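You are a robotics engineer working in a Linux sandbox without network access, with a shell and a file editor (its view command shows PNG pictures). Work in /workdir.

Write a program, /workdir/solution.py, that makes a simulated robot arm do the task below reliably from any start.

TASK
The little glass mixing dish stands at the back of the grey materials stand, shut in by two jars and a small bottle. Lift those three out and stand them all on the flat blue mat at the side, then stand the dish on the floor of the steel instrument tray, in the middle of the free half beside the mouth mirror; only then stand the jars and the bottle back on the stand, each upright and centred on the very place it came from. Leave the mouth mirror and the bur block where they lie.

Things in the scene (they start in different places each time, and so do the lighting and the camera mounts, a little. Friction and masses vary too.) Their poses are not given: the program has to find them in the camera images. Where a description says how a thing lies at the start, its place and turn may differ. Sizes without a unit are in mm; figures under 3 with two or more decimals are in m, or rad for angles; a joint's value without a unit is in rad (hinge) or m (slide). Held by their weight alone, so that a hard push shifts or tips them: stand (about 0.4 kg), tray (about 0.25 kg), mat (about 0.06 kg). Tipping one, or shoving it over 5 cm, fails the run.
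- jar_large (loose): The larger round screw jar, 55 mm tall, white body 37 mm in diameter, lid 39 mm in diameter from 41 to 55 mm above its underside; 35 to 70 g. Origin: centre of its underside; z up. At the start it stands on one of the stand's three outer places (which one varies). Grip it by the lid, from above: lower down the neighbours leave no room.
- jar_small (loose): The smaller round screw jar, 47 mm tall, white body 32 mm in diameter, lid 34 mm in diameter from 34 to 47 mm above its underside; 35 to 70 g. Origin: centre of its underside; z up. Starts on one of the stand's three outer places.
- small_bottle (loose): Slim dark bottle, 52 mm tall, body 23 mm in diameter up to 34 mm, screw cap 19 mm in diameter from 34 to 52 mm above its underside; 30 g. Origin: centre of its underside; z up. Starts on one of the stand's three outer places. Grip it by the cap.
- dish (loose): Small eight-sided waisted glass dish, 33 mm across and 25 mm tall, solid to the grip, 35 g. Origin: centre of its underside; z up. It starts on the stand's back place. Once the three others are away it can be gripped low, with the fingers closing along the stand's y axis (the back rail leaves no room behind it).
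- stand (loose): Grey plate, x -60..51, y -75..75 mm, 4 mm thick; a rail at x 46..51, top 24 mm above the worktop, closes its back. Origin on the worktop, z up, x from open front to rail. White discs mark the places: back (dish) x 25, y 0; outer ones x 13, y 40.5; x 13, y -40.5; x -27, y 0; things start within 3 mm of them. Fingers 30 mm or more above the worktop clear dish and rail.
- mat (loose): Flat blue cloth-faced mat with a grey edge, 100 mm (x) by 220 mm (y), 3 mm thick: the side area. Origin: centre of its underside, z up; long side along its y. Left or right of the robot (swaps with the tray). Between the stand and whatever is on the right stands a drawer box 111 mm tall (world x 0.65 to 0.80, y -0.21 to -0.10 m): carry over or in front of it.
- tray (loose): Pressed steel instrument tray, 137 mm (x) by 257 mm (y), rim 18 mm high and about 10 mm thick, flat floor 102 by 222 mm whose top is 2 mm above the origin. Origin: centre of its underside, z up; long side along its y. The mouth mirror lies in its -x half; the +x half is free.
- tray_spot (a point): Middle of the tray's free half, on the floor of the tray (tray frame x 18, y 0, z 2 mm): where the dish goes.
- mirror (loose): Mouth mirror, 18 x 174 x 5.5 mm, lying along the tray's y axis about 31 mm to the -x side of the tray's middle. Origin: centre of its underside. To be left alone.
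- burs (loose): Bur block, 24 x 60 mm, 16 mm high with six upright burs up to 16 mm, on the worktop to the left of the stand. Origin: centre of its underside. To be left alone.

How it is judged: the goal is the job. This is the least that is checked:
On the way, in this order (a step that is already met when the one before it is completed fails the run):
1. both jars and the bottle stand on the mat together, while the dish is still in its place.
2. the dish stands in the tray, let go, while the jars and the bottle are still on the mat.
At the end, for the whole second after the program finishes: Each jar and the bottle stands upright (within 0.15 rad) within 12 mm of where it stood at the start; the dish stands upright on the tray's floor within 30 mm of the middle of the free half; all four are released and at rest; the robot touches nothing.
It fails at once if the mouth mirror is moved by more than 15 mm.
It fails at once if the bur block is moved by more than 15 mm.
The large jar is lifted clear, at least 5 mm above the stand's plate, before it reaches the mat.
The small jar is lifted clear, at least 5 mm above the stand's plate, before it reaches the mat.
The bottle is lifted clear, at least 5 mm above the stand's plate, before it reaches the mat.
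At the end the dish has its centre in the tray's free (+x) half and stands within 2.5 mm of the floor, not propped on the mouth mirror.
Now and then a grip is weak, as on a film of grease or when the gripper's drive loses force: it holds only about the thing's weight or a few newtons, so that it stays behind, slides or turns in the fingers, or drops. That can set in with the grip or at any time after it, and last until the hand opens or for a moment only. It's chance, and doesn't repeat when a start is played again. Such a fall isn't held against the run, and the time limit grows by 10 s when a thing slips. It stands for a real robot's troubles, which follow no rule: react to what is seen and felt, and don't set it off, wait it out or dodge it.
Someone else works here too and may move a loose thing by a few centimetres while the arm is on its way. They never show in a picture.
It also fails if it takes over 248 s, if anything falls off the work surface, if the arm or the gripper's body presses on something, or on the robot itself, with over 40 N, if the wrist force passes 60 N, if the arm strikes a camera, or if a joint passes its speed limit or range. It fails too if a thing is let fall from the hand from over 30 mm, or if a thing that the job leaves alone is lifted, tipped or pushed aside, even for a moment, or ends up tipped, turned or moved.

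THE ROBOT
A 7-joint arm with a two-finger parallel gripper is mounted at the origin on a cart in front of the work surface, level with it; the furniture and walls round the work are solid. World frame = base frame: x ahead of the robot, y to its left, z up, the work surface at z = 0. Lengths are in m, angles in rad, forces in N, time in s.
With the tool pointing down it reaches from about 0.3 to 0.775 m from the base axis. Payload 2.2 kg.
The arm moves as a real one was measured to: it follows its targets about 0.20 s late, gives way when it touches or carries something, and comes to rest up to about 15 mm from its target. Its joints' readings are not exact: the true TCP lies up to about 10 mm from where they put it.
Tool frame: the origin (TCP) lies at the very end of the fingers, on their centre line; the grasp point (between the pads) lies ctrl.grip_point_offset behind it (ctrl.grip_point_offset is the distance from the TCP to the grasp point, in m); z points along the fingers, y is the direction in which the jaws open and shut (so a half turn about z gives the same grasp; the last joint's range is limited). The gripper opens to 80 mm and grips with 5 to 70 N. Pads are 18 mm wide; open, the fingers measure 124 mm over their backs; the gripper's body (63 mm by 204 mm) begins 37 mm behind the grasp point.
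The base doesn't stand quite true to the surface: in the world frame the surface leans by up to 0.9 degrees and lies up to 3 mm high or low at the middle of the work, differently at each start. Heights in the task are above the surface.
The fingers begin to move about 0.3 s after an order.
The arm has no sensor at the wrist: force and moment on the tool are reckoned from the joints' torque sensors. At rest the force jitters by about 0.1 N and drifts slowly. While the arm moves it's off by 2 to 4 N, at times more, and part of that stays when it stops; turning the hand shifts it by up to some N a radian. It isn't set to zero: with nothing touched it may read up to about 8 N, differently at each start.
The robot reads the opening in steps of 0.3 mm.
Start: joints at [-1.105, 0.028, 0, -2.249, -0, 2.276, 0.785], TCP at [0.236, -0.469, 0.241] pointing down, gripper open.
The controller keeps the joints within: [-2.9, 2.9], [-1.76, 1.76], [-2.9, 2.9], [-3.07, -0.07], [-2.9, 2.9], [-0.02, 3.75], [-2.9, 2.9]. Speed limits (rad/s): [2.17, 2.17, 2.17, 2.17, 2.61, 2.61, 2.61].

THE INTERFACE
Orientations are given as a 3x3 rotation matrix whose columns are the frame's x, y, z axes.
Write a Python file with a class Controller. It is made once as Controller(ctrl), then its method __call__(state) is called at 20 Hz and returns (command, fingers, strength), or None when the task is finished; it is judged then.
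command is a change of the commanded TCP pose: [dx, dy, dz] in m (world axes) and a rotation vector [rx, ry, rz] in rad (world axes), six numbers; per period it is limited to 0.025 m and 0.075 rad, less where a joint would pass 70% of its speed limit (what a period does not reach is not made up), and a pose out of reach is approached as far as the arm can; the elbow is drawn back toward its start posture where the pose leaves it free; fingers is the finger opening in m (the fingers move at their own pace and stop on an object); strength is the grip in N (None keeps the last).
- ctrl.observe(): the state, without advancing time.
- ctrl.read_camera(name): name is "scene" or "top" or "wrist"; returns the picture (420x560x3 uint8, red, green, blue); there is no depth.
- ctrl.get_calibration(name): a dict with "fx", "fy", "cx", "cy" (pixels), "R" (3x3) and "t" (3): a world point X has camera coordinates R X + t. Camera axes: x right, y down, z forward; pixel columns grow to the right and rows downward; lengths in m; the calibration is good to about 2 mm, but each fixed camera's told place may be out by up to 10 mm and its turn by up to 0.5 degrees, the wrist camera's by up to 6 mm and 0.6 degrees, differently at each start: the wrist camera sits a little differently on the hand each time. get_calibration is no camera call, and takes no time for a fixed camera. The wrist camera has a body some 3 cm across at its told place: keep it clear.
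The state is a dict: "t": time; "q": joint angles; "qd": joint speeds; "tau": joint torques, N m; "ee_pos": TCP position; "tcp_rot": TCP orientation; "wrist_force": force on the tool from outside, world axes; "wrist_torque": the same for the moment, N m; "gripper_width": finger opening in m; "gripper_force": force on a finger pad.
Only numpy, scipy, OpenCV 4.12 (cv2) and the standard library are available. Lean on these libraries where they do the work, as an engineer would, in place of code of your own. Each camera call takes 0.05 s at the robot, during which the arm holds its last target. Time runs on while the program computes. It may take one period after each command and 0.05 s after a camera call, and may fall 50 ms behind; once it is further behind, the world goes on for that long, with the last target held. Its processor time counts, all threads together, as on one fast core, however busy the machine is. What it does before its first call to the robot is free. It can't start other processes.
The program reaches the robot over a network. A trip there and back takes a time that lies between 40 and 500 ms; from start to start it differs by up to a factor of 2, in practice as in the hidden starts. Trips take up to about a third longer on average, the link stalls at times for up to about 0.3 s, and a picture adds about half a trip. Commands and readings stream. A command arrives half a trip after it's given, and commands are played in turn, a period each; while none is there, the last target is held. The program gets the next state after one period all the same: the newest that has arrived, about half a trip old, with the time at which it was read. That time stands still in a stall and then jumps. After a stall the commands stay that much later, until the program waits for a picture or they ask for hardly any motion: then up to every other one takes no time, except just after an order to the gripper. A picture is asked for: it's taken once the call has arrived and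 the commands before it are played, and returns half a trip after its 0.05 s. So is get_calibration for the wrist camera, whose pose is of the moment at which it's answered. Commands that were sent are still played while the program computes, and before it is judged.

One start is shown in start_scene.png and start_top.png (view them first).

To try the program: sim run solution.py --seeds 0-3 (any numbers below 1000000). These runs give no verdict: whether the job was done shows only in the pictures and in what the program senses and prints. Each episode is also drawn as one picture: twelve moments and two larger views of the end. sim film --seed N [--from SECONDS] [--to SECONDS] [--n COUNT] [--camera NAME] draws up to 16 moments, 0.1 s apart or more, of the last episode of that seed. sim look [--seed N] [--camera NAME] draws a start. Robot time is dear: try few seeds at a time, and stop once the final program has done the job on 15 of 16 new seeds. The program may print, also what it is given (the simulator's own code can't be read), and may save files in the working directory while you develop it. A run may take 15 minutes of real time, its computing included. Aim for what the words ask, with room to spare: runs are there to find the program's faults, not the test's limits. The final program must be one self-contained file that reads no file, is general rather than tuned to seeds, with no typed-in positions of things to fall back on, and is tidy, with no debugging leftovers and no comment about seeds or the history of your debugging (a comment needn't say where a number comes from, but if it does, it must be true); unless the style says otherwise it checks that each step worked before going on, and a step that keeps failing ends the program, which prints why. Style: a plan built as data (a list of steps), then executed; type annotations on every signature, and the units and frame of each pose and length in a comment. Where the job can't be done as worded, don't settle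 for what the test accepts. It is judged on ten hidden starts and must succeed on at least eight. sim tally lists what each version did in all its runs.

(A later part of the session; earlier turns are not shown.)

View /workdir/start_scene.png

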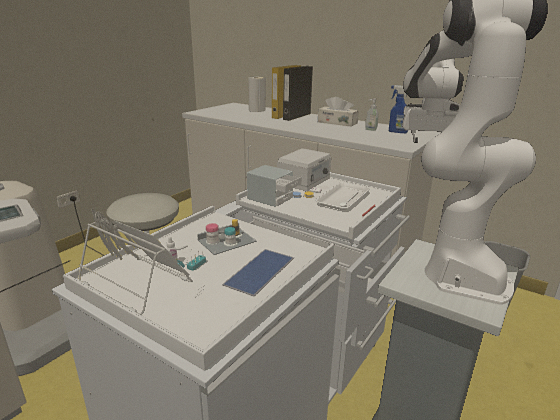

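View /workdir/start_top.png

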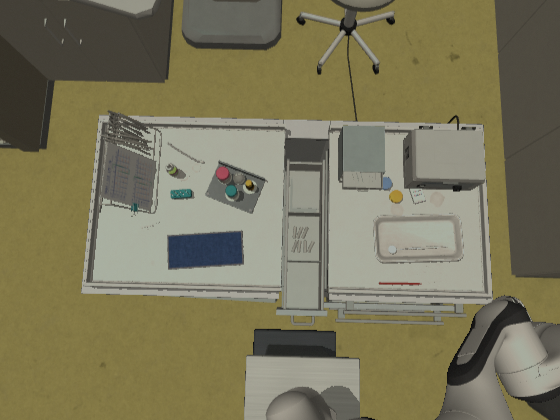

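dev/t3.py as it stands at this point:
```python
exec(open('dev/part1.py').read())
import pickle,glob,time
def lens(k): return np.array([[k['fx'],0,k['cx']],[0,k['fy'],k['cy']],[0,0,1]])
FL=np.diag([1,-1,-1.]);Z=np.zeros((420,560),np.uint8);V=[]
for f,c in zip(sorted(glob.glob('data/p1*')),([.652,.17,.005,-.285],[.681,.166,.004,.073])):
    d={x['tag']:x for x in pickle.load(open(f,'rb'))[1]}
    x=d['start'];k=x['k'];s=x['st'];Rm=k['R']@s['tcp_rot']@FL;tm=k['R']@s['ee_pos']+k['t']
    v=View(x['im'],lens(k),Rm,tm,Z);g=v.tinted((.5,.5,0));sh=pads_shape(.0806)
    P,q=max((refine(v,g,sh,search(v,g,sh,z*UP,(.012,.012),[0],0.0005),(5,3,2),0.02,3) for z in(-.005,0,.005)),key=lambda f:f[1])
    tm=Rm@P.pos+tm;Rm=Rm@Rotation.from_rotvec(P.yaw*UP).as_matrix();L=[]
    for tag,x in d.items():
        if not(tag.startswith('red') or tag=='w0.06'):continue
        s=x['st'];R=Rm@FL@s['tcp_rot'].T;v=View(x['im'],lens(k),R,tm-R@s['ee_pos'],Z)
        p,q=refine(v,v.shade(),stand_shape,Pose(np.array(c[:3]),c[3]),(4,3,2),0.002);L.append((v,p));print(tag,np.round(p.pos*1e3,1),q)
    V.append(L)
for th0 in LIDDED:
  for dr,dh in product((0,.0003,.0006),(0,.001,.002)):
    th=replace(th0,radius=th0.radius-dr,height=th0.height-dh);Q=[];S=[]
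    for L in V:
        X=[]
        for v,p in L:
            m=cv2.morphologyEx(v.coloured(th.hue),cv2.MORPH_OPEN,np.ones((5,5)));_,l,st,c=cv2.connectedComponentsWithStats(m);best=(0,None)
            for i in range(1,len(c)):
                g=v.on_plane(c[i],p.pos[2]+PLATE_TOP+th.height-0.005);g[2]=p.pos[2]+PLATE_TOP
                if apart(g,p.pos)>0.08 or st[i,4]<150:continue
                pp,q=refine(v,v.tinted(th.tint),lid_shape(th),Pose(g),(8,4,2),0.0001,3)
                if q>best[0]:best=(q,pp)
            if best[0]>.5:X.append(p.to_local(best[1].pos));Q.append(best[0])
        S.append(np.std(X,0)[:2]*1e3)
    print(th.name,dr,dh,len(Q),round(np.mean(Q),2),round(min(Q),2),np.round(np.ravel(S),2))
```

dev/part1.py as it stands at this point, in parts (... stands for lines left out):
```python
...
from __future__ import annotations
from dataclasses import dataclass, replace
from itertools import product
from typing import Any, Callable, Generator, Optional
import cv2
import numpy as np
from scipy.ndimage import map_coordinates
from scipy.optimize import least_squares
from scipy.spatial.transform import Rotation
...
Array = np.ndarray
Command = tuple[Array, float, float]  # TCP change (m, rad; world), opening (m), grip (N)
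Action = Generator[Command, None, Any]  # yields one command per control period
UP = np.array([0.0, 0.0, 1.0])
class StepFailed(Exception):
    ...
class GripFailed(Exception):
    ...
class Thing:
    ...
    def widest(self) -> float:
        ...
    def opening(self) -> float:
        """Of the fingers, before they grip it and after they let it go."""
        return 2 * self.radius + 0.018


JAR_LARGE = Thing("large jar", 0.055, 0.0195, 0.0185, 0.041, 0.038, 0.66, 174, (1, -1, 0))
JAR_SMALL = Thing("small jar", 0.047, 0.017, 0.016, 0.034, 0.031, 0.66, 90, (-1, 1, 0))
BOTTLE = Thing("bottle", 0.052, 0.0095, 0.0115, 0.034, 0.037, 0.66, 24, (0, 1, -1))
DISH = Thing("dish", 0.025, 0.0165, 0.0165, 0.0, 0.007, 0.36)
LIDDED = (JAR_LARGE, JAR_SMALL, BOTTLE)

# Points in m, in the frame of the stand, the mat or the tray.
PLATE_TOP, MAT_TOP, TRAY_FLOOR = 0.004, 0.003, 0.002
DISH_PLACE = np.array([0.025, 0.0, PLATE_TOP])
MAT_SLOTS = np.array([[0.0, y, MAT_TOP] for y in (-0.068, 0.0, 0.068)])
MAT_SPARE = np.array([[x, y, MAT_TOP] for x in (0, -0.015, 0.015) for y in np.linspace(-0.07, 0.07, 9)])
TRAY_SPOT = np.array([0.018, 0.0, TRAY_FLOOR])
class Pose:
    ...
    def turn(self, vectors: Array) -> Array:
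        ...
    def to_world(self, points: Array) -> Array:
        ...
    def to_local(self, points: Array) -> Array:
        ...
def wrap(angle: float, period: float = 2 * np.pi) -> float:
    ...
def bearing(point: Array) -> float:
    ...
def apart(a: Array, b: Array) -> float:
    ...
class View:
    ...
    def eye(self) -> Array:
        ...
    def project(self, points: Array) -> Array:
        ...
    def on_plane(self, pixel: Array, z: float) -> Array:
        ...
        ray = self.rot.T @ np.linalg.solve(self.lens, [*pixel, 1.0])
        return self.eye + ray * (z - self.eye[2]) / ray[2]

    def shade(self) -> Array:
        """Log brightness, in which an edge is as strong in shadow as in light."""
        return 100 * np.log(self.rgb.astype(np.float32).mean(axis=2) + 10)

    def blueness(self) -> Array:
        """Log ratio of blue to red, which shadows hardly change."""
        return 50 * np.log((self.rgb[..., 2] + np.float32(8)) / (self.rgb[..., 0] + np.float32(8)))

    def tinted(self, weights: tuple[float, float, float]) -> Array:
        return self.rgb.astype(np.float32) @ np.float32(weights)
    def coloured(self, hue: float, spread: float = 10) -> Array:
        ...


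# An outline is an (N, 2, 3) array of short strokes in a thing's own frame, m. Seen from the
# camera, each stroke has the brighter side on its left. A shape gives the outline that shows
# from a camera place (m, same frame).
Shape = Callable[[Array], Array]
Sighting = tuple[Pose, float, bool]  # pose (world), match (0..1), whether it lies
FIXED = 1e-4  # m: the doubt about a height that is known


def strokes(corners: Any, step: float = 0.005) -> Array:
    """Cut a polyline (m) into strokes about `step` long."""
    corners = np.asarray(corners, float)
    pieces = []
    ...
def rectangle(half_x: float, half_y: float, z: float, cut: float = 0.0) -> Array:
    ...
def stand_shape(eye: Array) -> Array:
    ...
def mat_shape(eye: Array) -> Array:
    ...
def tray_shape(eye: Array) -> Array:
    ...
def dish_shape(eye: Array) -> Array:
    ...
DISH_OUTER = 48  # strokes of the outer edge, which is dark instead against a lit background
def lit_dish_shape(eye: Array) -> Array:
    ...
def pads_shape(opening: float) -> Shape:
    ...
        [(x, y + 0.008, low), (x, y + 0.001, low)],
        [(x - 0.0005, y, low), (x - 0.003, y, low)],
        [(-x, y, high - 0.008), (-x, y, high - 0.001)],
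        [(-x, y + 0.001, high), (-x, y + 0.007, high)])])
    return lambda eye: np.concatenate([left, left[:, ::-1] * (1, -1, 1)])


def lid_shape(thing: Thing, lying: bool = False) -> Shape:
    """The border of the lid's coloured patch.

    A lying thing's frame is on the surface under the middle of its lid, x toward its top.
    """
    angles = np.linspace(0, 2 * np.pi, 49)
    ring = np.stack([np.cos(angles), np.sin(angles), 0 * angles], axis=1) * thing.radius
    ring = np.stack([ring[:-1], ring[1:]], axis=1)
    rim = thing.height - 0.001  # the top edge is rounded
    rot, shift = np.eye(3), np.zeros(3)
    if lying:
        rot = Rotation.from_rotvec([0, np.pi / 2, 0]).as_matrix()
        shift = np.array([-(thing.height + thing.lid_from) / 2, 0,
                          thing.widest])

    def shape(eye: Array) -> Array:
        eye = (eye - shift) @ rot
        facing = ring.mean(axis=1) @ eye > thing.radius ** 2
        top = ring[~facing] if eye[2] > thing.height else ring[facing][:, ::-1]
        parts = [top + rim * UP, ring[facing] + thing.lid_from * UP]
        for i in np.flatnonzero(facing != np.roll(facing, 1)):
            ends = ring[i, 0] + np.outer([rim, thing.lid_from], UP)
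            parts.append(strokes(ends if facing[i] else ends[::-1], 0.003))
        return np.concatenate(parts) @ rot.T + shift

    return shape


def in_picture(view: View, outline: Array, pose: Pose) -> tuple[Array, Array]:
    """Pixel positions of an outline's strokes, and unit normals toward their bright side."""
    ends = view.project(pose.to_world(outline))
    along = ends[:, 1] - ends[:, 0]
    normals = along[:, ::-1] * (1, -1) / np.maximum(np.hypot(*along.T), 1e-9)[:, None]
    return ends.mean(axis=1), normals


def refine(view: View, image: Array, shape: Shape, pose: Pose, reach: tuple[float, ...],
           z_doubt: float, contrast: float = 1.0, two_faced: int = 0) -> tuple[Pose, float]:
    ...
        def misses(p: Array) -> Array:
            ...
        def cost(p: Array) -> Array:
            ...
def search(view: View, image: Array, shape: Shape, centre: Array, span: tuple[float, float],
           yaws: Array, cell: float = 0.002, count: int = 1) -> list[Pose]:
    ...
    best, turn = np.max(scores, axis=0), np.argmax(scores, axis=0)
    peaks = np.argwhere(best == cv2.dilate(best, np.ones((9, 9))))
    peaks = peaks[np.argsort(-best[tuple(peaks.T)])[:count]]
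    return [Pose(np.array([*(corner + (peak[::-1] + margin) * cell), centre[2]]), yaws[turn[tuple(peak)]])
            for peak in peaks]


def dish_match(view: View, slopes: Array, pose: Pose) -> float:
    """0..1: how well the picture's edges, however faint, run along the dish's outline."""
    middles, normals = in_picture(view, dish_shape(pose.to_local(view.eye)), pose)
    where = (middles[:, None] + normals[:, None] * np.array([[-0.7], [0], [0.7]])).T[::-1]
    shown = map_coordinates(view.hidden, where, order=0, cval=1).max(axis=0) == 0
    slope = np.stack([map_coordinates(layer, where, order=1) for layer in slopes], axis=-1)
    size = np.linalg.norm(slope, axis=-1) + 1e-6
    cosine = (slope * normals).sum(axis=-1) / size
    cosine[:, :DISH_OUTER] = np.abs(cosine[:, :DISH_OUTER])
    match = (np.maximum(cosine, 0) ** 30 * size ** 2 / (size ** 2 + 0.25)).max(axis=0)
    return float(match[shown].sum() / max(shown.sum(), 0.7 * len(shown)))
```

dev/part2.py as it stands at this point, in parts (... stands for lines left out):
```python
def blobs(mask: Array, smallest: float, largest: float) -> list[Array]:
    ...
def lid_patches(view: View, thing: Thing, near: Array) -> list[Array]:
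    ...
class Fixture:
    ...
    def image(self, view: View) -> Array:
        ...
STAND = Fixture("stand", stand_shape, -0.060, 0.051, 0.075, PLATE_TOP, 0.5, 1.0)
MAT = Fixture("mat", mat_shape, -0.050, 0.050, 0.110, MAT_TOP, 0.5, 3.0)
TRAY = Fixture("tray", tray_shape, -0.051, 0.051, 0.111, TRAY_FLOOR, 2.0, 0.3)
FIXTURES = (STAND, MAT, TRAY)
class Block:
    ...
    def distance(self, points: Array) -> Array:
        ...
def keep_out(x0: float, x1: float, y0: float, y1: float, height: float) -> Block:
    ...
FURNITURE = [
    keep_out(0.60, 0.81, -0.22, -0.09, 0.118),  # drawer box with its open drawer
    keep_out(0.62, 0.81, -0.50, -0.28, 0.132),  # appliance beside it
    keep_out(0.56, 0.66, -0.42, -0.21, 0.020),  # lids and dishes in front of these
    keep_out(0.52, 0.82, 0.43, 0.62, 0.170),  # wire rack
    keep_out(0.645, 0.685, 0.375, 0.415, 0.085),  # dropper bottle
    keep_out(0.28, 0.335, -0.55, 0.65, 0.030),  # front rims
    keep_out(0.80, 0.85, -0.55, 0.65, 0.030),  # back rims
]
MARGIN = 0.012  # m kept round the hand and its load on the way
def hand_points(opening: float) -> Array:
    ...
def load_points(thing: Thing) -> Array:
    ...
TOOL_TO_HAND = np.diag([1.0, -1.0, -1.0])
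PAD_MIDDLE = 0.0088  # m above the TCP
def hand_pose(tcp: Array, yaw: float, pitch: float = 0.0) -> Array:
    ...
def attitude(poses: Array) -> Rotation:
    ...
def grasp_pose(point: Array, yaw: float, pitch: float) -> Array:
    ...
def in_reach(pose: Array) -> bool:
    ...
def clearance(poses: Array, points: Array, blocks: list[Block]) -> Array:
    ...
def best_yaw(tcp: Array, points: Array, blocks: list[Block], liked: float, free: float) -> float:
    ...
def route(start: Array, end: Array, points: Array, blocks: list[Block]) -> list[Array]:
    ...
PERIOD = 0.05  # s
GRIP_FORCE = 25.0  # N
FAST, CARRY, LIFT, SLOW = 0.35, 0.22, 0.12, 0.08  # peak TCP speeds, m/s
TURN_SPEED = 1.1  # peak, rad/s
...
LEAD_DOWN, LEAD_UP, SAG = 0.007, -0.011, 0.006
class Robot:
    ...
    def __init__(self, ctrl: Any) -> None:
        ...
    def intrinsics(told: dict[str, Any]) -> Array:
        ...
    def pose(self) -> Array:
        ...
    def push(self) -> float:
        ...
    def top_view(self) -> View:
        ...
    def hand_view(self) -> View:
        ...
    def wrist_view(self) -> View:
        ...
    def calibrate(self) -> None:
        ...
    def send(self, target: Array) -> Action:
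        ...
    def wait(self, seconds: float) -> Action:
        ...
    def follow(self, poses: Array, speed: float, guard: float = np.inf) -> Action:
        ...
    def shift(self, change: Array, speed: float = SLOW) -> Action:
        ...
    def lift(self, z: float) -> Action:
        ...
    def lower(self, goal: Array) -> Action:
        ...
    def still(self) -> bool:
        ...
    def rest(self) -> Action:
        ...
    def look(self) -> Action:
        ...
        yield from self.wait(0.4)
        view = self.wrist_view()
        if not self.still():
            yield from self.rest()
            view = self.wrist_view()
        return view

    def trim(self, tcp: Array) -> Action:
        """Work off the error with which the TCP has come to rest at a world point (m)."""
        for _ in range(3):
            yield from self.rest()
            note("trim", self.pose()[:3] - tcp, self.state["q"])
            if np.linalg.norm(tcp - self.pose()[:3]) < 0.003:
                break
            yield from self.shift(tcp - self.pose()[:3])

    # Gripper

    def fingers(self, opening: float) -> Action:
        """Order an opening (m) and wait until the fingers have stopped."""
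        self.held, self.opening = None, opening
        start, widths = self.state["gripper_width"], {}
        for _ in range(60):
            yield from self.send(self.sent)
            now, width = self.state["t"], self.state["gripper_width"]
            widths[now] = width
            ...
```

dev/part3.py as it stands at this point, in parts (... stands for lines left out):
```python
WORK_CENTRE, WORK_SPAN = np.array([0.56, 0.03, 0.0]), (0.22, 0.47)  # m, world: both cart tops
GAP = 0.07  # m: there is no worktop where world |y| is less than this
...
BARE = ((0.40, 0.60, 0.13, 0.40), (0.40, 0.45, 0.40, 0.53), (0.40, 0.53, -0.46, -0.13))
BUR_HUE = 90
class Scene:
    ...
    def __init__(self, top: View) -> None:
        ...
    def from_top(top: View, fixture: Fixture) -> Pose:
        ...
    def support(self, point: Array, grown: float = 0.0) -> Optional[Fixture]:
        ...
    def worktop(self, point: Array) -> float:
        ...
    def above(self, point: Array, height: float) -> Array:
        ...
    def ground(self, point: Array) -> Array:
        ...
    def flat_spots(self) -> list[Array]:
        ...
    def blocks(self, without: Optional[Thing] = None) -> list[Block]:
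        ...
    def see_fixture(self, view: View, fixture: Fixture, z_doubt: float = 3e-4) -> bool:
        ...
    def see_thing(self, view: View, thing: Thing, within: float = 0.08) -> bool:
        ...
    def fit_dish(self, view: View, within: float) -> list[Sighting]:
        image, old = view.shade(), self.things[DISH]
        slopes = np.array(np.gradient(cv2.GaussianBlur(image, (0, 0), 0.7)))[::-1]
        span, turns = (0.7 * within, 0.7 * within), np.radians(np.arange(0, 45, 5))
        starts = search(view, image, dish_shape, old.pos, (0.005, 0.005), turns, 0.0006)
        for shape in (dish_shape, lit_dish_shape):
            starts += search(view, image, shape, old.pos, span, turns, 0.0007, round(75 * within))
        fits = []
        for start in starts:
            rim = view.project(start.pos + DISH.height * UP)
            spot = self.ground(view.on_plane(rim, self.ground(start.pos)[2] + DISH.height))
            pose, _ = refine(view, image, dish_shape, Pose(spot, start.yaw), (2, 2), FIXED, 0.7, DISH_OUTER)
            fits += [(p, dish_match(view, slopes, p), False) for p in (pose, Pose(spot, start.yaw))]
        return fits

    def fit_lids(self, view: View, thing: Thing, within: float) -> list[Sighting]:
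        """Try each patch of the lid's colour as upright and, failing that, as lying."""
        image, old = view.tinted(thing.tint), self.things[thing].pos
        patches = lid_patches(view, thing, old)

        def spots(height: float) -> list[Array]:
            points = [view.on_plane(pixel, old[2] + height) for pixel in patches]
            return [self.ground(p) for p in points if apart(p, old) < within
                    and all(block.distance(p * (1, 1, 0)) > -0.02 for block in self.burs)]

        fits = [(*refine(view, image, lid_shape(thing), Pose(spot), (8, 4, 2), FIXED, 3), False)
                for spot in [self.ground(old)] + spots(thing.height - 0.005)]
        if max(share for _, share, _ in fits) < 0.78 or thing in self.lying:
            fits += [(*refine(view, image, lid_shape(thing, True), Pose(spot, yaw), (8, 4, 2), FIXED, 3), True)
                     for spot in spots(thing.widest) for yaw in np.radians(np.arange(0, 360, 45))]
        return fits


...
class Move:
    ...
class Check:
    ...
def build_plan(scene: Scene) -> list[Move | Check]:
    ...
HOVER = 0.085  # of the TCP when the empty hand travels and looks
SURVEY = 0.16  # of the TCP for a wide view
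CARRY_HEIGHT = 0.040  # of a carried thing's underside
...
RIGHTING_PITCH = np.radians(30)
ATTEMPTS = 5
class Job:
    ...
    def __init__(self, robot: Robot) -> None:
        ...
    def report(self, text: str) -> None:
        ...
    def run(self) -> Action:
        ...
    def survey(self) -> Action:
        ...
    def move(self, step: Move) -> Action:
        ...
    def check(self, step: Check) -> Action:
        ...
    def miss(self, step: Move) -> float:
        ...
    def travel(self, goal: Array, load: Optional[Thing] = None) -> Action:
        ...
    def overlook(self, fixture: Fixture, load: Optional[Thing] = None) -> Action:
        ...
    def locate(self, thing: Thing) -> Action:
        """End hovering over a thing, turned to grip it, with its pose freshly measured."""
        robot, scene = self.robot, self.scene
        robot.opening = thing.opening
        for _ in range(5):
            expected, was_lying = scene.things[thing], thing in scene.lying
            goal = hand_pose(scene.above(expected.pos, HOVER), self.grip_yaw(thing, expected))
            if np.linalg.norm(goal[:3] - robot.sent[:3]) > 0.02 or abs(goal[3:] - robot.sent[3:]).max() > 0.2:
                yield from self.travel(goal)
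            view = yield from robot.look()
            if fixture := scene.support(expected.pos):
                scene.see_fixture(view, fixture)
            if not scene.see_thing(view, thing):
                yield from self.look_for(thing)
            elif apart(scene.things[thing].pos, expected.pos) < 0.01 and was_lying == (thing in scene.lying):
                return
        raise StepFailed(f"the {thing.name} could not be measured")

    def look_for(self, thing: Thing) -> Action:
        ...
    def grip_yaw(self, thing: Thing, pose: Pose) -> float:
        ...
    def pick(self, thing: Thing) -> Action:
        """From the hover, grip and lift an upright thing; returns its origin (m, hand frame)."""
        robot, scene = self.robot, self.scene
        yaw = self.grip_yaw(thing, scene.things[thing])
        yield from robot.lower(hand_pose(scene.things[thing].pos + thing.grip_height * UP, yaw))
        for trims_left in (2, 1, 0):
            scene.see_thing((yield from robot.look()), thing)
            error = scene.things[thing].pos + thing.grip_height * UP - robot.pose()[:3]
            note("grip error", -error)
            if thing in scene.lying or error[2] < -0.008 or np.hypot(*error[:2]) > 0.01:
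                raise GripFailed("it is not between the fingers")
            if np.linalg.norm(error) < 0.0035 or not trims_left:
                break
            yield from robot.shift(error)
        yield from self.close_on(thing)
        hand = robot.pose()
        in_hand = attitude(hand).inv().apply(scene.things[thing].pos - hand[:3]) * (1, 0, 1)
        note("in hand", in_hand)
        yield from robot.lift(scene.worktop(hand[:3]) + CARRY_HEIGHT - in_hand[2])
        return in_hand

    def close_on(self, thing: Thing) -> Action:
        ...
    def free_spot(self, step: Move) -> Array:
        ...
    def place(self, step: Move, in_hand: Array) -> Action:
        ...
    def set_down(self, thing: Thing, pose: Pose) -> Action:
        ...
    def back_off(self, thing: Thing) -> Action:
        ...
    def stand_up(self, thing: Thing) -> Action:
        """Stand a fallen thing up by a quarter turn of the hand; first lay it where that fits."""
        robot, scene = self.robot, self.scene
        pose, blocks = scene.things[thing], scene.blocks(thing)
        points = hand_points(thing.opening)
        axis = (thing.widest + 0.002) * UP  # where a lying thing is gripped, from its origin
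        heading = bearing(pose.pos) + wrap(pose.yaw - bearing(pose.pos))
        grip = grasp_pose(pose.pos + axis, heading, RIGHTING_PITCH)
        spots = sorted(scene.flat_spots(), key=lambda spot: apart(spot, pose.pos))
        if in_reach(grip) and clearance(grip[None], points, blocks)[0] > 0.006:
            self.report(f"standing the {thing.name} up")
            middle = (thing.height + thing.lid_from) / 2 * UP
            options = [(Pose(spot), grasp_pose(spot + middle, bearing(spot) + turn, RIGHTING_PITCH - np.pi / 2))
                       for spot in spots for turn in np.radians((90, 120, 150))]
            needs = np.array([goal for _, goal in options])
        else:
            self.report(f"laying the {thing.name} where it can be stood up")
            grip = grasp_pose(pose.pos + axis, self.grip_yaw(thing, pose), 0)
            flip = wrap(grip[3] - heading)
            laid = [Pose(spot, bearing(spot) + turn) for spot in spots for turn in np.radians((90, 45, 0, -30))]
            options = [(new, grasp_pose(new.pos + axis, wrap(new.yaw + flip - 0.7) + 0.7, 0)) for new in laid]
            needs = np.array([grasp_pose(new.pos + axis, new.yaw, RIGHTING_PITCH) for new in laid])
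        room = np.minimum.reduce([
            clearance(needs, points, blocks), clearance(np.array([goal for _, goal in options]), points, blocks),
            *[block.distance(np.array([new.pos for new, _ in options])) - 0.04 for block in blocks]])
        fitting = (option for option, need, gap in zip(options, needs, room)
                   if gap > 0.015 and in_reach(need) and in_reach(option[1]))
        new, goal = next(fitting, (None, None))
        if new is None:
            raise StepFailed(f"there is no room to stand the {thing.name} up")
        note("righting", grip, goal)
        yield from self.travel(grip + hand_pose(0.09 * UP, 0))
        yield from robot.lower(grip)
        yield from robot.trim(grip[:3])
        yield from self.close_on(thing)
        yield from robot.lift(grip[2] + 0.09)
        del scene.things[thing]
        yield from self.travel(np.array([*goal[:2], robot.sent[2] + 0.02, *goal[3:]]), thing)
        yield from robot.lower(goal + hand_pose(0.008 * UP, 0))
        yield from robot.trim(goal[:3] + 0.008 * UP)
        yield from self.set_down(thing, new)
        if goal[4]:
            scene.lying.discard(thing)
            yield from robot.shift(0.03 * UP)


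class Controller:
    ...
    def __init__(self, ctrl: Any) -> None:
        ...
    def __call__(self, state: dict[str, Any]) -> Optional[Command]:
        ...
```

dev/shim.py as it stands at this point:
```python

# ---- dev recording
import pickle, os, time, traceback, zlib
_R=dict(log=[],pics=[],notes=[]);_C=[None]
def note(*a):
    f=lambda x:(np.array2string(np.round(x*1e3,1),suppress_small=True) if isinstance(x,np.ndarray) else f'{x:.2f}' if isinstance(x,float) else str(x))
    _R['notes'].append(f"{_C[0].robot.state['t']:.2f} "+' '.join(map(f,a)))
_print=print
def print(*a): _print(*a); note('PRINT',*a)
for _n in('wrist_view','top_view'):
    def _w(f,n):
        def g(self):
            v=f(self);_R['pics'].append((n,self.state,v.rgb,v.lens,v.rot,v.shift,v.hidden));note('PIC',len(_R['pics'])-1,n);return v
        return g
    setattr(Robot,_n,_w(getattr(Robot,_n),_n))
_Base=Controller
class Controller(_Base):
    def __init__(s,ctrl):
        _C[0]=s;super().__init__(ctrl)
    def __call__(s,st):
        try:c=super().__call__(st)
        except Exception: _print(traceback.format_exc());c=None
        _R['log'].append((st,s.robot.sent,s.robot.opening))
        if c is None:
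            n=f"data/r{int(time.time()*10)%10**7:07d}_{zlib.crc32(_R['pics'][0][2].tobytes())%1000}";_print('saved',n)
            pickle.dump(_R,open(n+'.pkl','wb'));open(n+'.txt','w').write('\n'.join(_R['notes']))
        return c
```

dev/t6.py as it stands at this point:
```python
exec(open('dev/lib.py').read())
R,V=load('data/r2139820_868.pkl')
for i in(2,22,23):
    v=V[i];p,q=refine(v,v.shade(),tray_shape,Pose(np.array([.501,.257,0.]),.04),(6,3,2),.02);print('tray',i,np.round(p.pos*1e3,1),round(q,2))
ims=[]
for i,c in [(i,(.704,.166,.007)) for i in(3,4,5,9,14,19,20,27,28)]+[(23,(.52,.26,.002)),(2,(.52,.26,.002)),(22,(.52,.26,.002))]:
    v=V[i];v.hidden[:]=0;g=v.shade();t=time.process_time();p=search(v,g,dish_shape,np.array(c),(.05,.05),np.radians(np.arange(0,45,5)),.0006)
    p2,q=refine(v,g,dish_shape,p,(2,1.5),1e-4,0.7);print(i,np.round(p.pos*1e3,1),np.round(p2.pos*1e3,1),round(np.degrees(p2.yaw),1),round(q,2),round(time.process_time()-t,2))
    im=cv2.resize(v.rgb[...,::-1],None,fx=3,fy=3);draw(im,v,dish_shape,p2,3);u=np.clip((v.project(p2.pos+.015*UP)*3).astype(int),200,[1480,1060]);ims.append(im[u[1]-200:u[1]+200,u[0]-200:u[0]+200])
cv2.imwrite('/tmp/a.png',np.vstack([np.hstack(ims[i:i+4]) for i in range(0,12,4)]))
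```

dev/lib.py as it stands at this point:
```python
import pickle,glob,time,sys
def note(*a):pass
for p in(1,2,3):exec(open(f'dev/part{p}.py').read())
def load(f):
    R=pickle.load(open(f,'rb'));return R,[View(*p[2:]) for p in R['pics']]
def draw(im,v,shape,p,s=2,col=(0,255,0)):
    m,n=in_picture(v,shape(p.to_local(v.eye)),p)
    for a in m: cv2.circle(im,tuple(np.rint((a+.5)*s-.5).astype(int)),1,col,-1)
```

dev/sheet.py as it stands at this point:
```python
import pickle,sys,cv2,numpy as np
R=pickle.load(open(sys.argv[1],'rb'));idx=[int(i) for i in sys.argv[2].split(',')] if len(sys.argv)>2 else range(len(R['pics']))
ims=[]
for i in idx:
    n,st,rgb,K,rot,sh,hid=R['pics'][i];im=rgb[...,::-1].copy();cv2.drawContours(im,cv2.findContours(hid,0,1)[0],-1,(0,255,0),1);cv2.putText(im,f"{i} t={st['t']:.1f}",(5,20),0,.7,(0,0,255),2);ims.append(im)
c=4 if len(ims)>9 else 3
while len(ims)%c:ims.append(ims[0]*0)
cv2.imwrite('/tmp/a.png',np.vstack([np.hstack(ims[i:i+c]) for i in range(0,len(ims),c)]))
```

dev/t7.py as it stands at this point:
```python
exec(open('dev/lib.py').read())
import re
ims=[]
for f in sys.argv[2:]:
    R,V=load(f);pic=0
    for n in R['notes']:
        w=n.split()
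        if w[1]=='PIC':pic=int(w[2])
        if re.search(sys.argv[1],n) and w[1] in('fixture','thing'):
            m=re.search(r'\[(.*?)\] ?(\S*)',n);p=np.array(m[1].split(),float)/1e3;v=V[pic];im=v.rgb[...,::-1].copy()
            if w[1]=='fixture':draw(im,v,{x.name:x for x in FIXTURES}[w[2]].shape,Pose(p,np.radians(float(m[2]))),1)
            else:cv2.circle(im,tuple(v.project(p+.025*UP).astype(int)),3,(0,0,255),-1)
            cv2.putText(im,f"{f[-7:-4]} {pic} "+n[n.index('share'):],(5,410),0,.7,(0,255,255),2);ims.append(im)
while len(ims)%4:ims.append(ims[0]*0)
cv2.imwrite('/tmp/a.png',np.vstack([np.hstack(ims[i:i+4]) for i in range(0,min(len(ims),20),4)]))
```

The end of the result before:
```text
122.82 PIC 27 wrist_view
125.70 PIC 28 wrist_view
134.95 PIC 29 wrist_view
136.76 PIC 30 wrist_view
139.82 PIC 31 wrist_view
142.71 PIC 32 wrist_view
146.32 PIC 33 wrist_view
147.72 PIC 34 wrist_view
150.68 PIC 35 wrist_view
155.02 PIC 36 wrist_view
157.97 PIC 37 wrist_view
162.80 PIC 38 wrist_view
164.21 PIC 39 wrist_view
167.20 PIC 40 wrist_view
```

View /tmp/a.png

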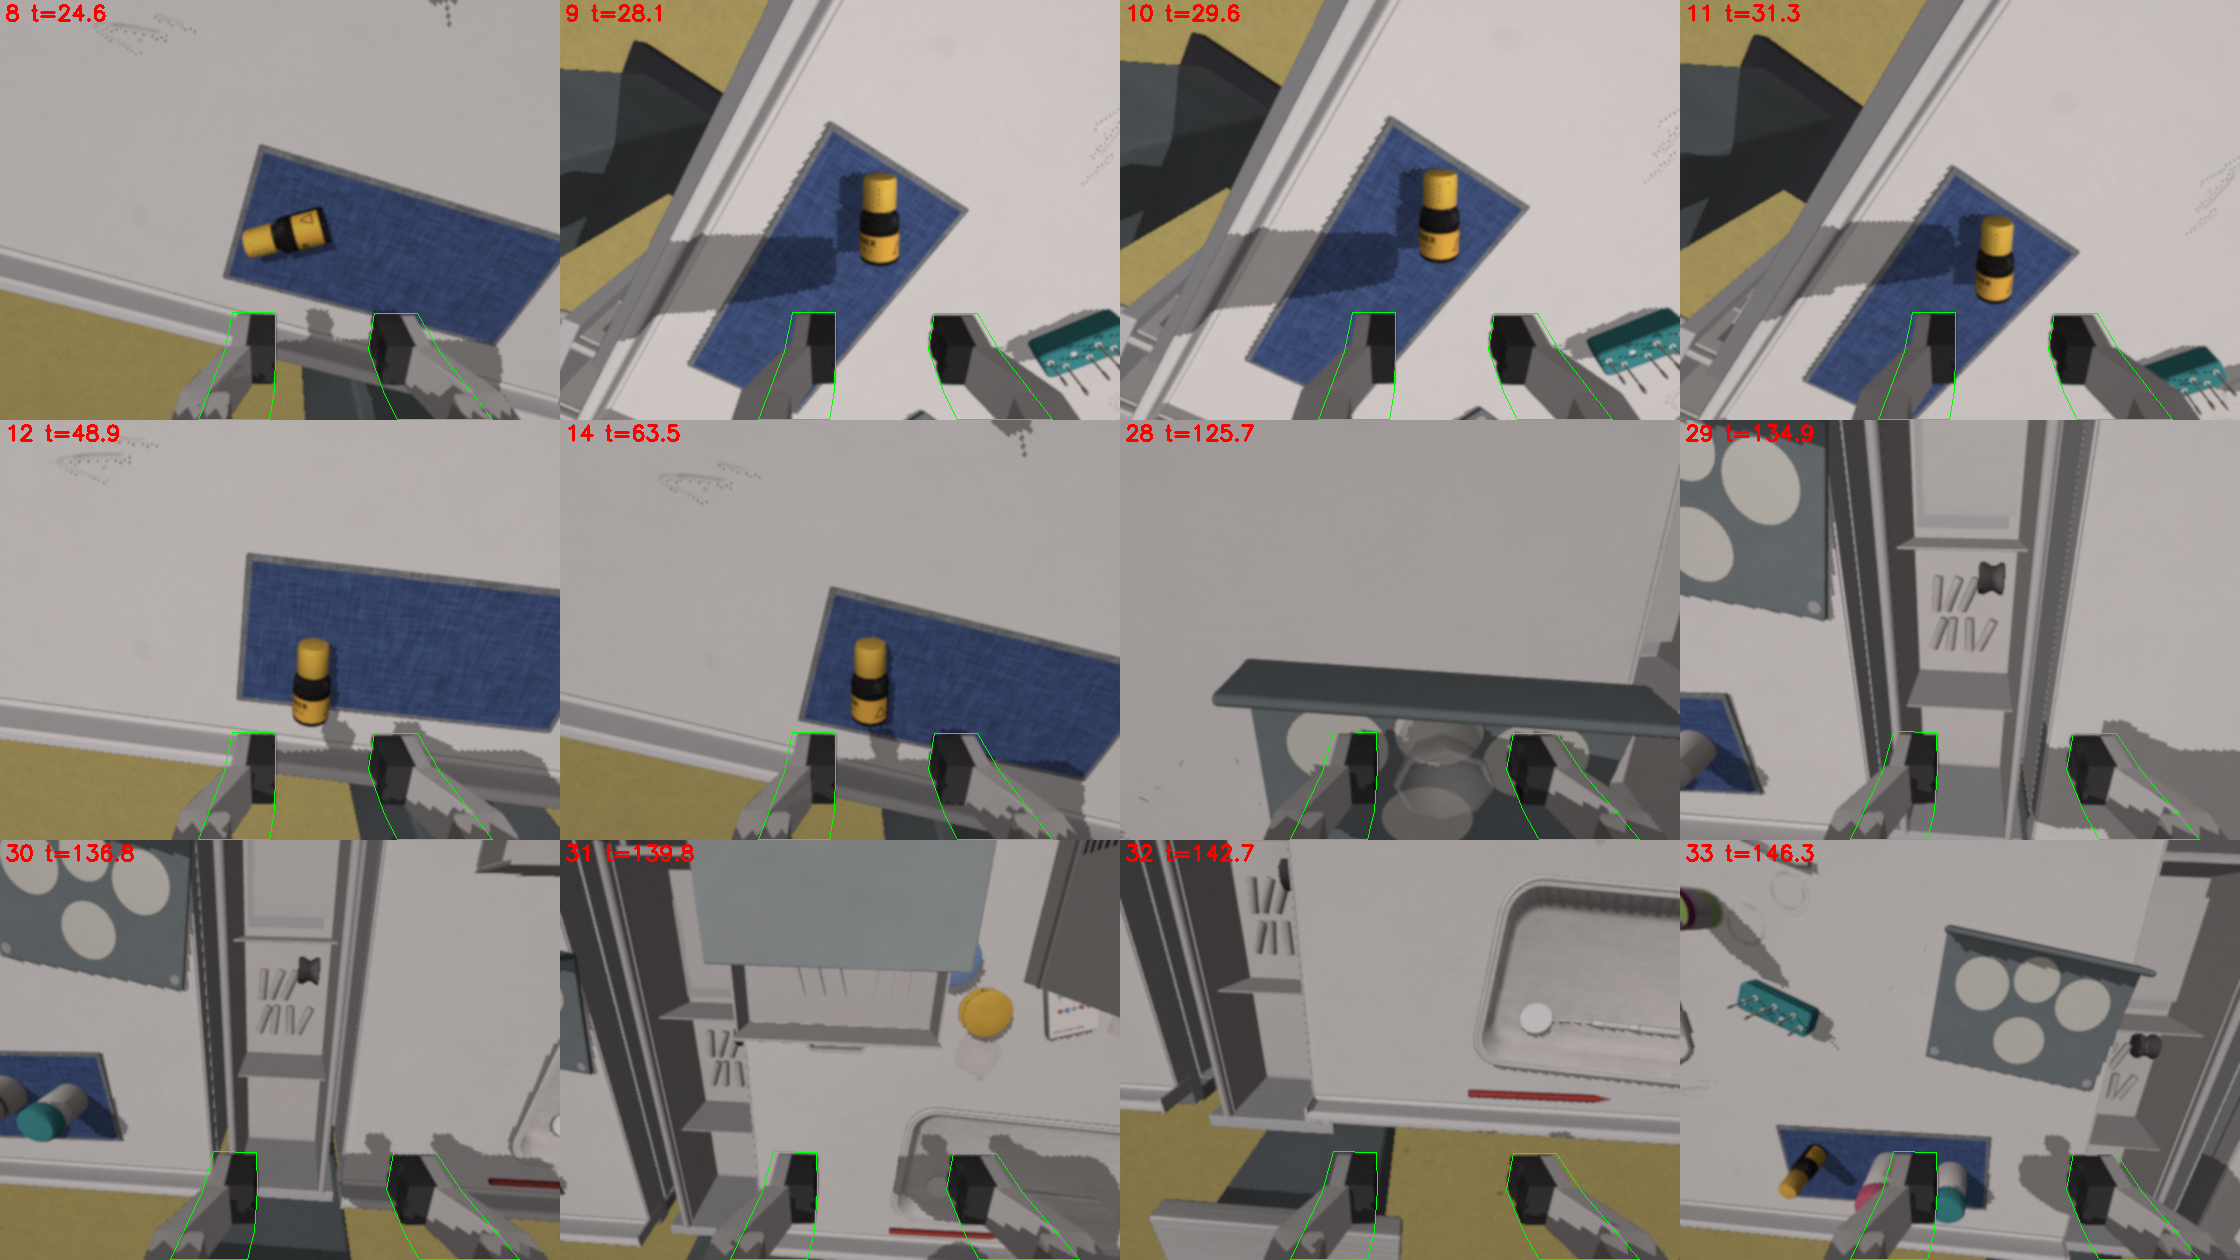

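```bash
cd /workdir; python3 - <<'E'
s=open('dev/part1.py').read()
a=s.index("def lid_shape");b=s.index("def in_picture")
s=s[:a]+'''def vessel_shape(thing: Thing, lying: bool = False, with_body: bool = False) -> Shape:
    """The border of the lid's coloured patch, and if asked the body's silhouette too.

    A lying thing's frame is on the surface under the middle of its lid, x toward its top.
    """
    angles = np.linspace(0, 2 * np.pi, 41)
    circle = np.stack([np.cos(angles), np.sin(angles), 0 * angles], axis=1)
    circle = np.stack([circle[:-1], circle[1:]], axis=1)
    rot, shift = np.eye(3), np.zeros(3)
    if lying:
        rot = Rotation.from_rotvec([0, np.pi / 2, 0]).as_matrix()
        shift = np.array([-(thing.height + thing.lid_from) / 2, 0, thing.widest])

    def cylinder(eye: Array, radius: float, low: float, high: float) -> list[Array]:
        """The borders of its top end, its bottom end and its two sides."""
        ring, facing = radius * circle, circle.mean(axis=1) @ eye > radius
        top = ring[~facing] if eye[2] > high else ring[facing][:, ::-1]
        parts = [top + high * UP, ring[facing] + low * UP]
        for i in np.flatnonzero(facing != np.roll(facing, 1)):
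            ends = ring[i, 0] + np.outer([high, low], UP)
            parts.append(strokes(ends if facing[i] else ends[::-1], 0.002))
        return parts

    def shape(eye: Array) -> Array:
        eye = (eye - shift) @ rot
        parts = cylinder(eye, thing.radius, thing.lid_from, thing.height - 0.001)  # rounded edge
        if with_body:
            parts += cylinder(eye, thing.body_radius, 0.001, thing.lid_from - 0.007)[1:]
        return np.concatenate(parts) @ rot.T + shift

    return shape


'''+s[b:]
a=s.index("def dish_match")
s=s[:a]+'''def edge_match(view: View, slopes: Array, shape: Shape, pose: Pose, two_faced: int) -> float:
    """0..1: how well the picture's edges, however faint, run along a shape's outline."""
    middles, normals = in_picture(view, shape(pose.to_local(view.eye)), pose)
    where = (middles[:, None] + normals[:, None] * np.array([[-0.7], [0], [0.7]])).T[::-1]
    shown = map_coordinates(view.hidden, where, order=0, cval=1).max(axis=0) == 0
    slope = np.stack([map_coordinates(layer, where, order=1) for layer in slopes], axis=-1)
    size = np.linalg.norm(slope, axis=-1) + 1e-6
    cosine = (slope * normals).sum(axis=-1) / size
    cosine[:, :two_faced] = np.abs(cosine[:, :two_faced])
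    match = (np.maximum(cosine, 0) ** 30 * size ** 2 / (size ** 2 + 0.25)).max(axis=0)
    return float(match[shown].sum() / max(shown.sum(), 0.7 * len(shown)))
'''
s=s.replace('''    def blueness(''','''    def slopes(self) -> Array:
        """The shade's slope per pixel along columns and rows."""
        return np.array(np.gradient(cv2.GaussianBlur(self.shade(), (0, 0), 0.7)))[::-1]

    def blueness(''').replace("FIXED = 1e-4","ALL = 1000  # strokes\nFIXED = 1e-4").replace("0.0, 0.007, 0.36","0.0, 0.008, 0.36")
open('dev/part1.py','w').write(s)
s=open('dev/part2.py').read()
a=s.index("    def trim(");b=s.index("    # Gripper")
s=s[:a]+'''    def trim(self, tcp: Array) -> Action:
        """Work off the error with which the TCP rests at a world point (m); False if blocked."""
        for _ in range(2):
            yield from self.rest()
            error = tcp - self.pose()[:3]
            note("trim", -error, self.state["q"])
            if error[2] < -0.006:
                return False
            if np.linalg.norm(error) < 0.003:
                break
            yield from self.shift(error)
        return True

'''+s[b:]
open('dev/part2.py','w').write(s)
s=open('dev/part3.py').read()
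s=s.replace("lid_shape(","vessel_shape(")
s=s.replace('''        image, old = view.shade(), self.things[DISH]
        slopes = np.array(np.gradient(cv2.GaussianBlur(image, (0, 0), 0.7)))[::-1]
''','''        image, slopes, old = view.shade(), view.slopes(), self.things[DISH]
''').replace("dish_match(view, slopes, p)","edge_match(view, slopes, dish_shape, p, DISH_OUTER)").replace("round(75 * within)","1 + round(60 * within)")
a=s.index("        if max(share for _, share, _ in fits)");b=s.index("# -----",a)
s=s[:a]+'''        if max(share for _, share, _ in fits) > 0.9 and thing not in self.lying:
            return fits
        shade, slopes, whole = view.shade(), view.slopes(), vessel_shape(thing, True, True)
        for spot, yaw in product(spots(thing.widest), np.radians(np.arange(0, 360, 45))):
            pose, share = refine(view, image, vessel_shape(thing, True), Pose(spot, yaw), (8, 4, 2), FIXED, 3)
            if share > 0.55:
                pose, _ = refine(view, shade, whole, pose, (4, 2), FIXED, 0.7, ALL)
                match = edge_match(view, slopes, whole, pose, ALL)
                note("lie", round(share, 2), round(match, 2), pose.pos, np.degrees(pose.yaw))
                fits.append((pose, min(share, 0.4 * share + 0.75 * match), True))
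        return fits


'''+s[b:]
s=s.replace('''            elif apart(scene.things[thing].pos, expected.pos) < 0.01 and was_lying == (thing in scene.lying):
                return
''','''                continue
            pose, lying = scene.things[thing], thing in scene.lying
            if (apart(pose.pos, expected.pos) < 0.01 and lying == was_lying
                    and not (lying and abs(wrap(pose.yaw - expected.yaw)) > 0.2)):
                return
''').replace("for _ in range(5):\n            expected","for _ in range(6):\n            expected")
s=s.replace("        yield from robot.trim(grip[:3])\n","        if not (yield from robot.trim(grip[:3])):\n            raise GripFailed(\"the fingers are blocked\")\n")
s=s.replace("scene.see_thing((yield from robot.look()), thing)\n            error","scene.see_thing((yield from robot.look()), thing, 0.008 if thing is DISH else 0.06)\n            error").replace("error[2] < -0.008 or","error[2] < -0.006 or")
open('dev/part3.py','w').write(s)
s=open('dev/shim.py').read()
s='''
# ---- dev recording
import pickle, os, time, traceback
_C=[None];_N=[0];_F={}
def _put(kind,x):
    if not _F:
        n=f"data/r{int(time.time()*10)%10**7:07d}_{os.getpid()%10}{int(time.time()*1e4)%100:02d}";_print('saved',n);_F.update(p=open(n+'.pkl','wb'),t=open(n+'.txt','w'))
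    pickle.dump((kind,x),_F['p']);_F['p'].flush()
    if kind=='notes':_F['t'].write(x+'\\n');_F['t'].flush()
def note(*a):
    f=lambda x:(np.array2string(np.round(x*1e3,1),suppress_small=True,max_line_width=300) if isinstance(x,np.ndarray) else f'{x:.2f}' if isinstance(x,float) else str(x))
    _put('notes',f"{_C[0].robot.state['t']:.2f} "+' '.join(map(f,a)))
_print=print
def print(*a): _print(*a); note('PRINT',*a)
for _n in('wrist_view','top_view'):
    def _w(f,n):
        def g(self):
            v=f(self);_put('pics',(n,self.state,v.rgb,v.lens,v.rot,v.shift,v.hidden));note('PIC',_N[0],n);_N[0]+=1;return v
        return g
    setattr(Robot,_n,_w(getattr(Robot,_n),_n))
_Base=Controller
class Controller(_Base):
    def __init__(s,ctrl):
        _C[0]=s;super().__init__(ctrl)
    def __call__(s,st):
        try:c=super().__call__(st)
        except Exception: _print(traceback.format_exc());c=None
        _put('log',(st,s.robot.sent,s.robot.opening))
        return c
'''
open('dev/shim.py','w').write(s)
s=open('dev/lib.py').read()
s=s.replace("    R=pickle.load(open(f,'rb'));return","""    h=open(f,'rb');R=pickle.load(h)
    if not isinstance(R,dict):
        h.seek(0);R=dict(log=[],pics=[],notes=[])
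        try:
            while 1:k,x=pickle.load(h);R[k].append(x)
        except EOFError:pass
    return""")
open('dev/lib.py','w').write(s)
s=open('dev/sheet.py').read().replace("R=pickle.load(open(sys.argv[1],'rb'));","exec(open('dev/lib.py').read())\nR=load(sys.argv[1])[0];")
open('dev/sheet.py','w').write(s)
E
cat > dev/t15.py <<'E'
exec(open('dev/lib.py').read())
import re
TH={t.name:t for t in LIDDED}
for f in sys.argv[1:]:
    R,V=load(f);sc=Scene(V[0]);pic=0;worst=[];ups=[]
    for n in R['notes']:
        w=n.split()
        if w[1]=='PIC':pic=int(w[2])
        if w[1] in('fixture','thing'):m=re.search(r'\[(.*?)\] ?(\S*)',n);P=Pose(np.array(m[1].split(),float)/1e3)
        if w[1]=='fixture':sc.fixtures[{x.name:x for x in FIXTURES}[w[2]]]=Pose(P.pos,np.radians(float(m[2])))
        if w[1]=='thing' and w[2]!='dish':
            th=TH[n.split('thing ')[1].split(' [')[0]];sc.things[th]=P;sc.lying={th};F=sc.fit_lids(V[pic],th,.08)
            up=max(x[1] for x in F if not x[2]);L=sorted([(round(x[1],2),round(np.degrees(wrap(x[0].yaw))),round(apart(x[0].pos,P.pos)*1e3)) for x in F if x[2]])[::-1]
            if 'LYING' in n:
                U=[]
                for l in L:
                    if all(abs(wrap(l[1]-u[1],360))>12 or abs(l[2]-u[2])>6 for u in U):U.append(l)
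                print('  LYING',pic,th.name,'up',round(up,2),U[:4])
            else:
                ups.append((round(up,2),pic,th.name))
                if L:worst.append((L[0][0],round(up,2),pic,th.name))
    print(f,'false lying',sorted(worst)[::-1][:3],'weak upright',sorted(ups)[:3])
E
python3 dev/t15.py data/r215*.pkl data/r2145*.pkl
```

```text
data/r2152109_725.pkl false lying [(0.52, 0.98, 17, 'bottle'), (0.47, 0.86, 5, 'bottle'), (0.46, 0.95, 8, 'bottle')] weak upright [(0.85, 10, 'large jar'), (0.86, 5, 'bottle'), (0.94, 12, 'large jar')]
data/r2152257_319.pkl false lying [(0.48, 1.0, 18, 'bottle'), (0.38, 1.0, 41, 'bottle')] weak upright [(0.77, 36, 'large jar'), (0.81, 40, 'large jar'), (0.85, 6, 'large jar')]
data/r2152301_851.pkl false lying [(0.51, 1.0, 18, 'bottle'), (0.47, 1.0, 43, 'bottle'), (0.43, 1.0, 5, 'bottle')] weak upright [(0.77, 32, 'large jar'), (0.85, 11, 'large jar'), (0.88, 27, 'small jar')]
data/r2152370_820.pkl false lying [(0.45, 1.0, 44, 'bottle'), (0.43, 1.0, 5, 'bottle'), (0.42, 0.96, 6, 'bottle')] weak upright [(0.81, 16, 'large jar'), (0.87, 18, 'large jar'), (0.88, 12, 'small jar')]
  LYING 8 bottle up 0.5 [(0.84, 127, 29), (0.78, -52, 1), (0.74, 126, 2), (0.65, 30, 2)]
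  LYING 10 bottle up 0.55 [(0.86, 128, 0), (0.71, -50, 32), (0.62, -145, 3), (0.6, 35, 3)]
  LYING 11 bottle up 0.57 [(0.88, 127, 0), (0.69, -47, 33), (0.56, 29, 3), (0.56, -143, 2)]
  LYING 12 bottle up 0.62 [(0.94, 10, 0), (0.65, -165, 33), (0.64, -84, 1), (0.61, 100, 1)]
  LYING 13 bottle up 0.7 [(0.95, 18, 0), (0.73, -165, 33), (0.61, 108, 3), (0.59, -71, 3)]
  LYING 14 bottle up 0.7 [(0.9, 17, 1), (0.67, -165, 33), (0.62, 108, 1), (0.57, -163, 1)]
data/r2157250_725.pkl false lying [(0.5, 1.0, 26, 'bottle'), (0.44, 0.95, 4, 'bottle')] weak upright [(0.83, 19, 'large jar'), (0.88, 21, 'large jar'), (0.89, 5, 'bottle')]
data/r2145596_318.pkl false lying [(0.56, 1.0, 22, 'small jar'), (0.42, 0.98, 4, 'bottle')] weak upright [(0.75, 10, 'large jar'), (0.95, 34, 'bottle'), (0.96, 8, 'bottle')]
data/r2145616_699.pkl false lying [(0.48, 1.0, 4, 'bottle'), (0.47, 0.98, 17, 'bottle')] weak upright [(0.83, 29, 'large jar'), (0.87, 11, 'large jar'), (0.88, 35, 'small jar')]
```

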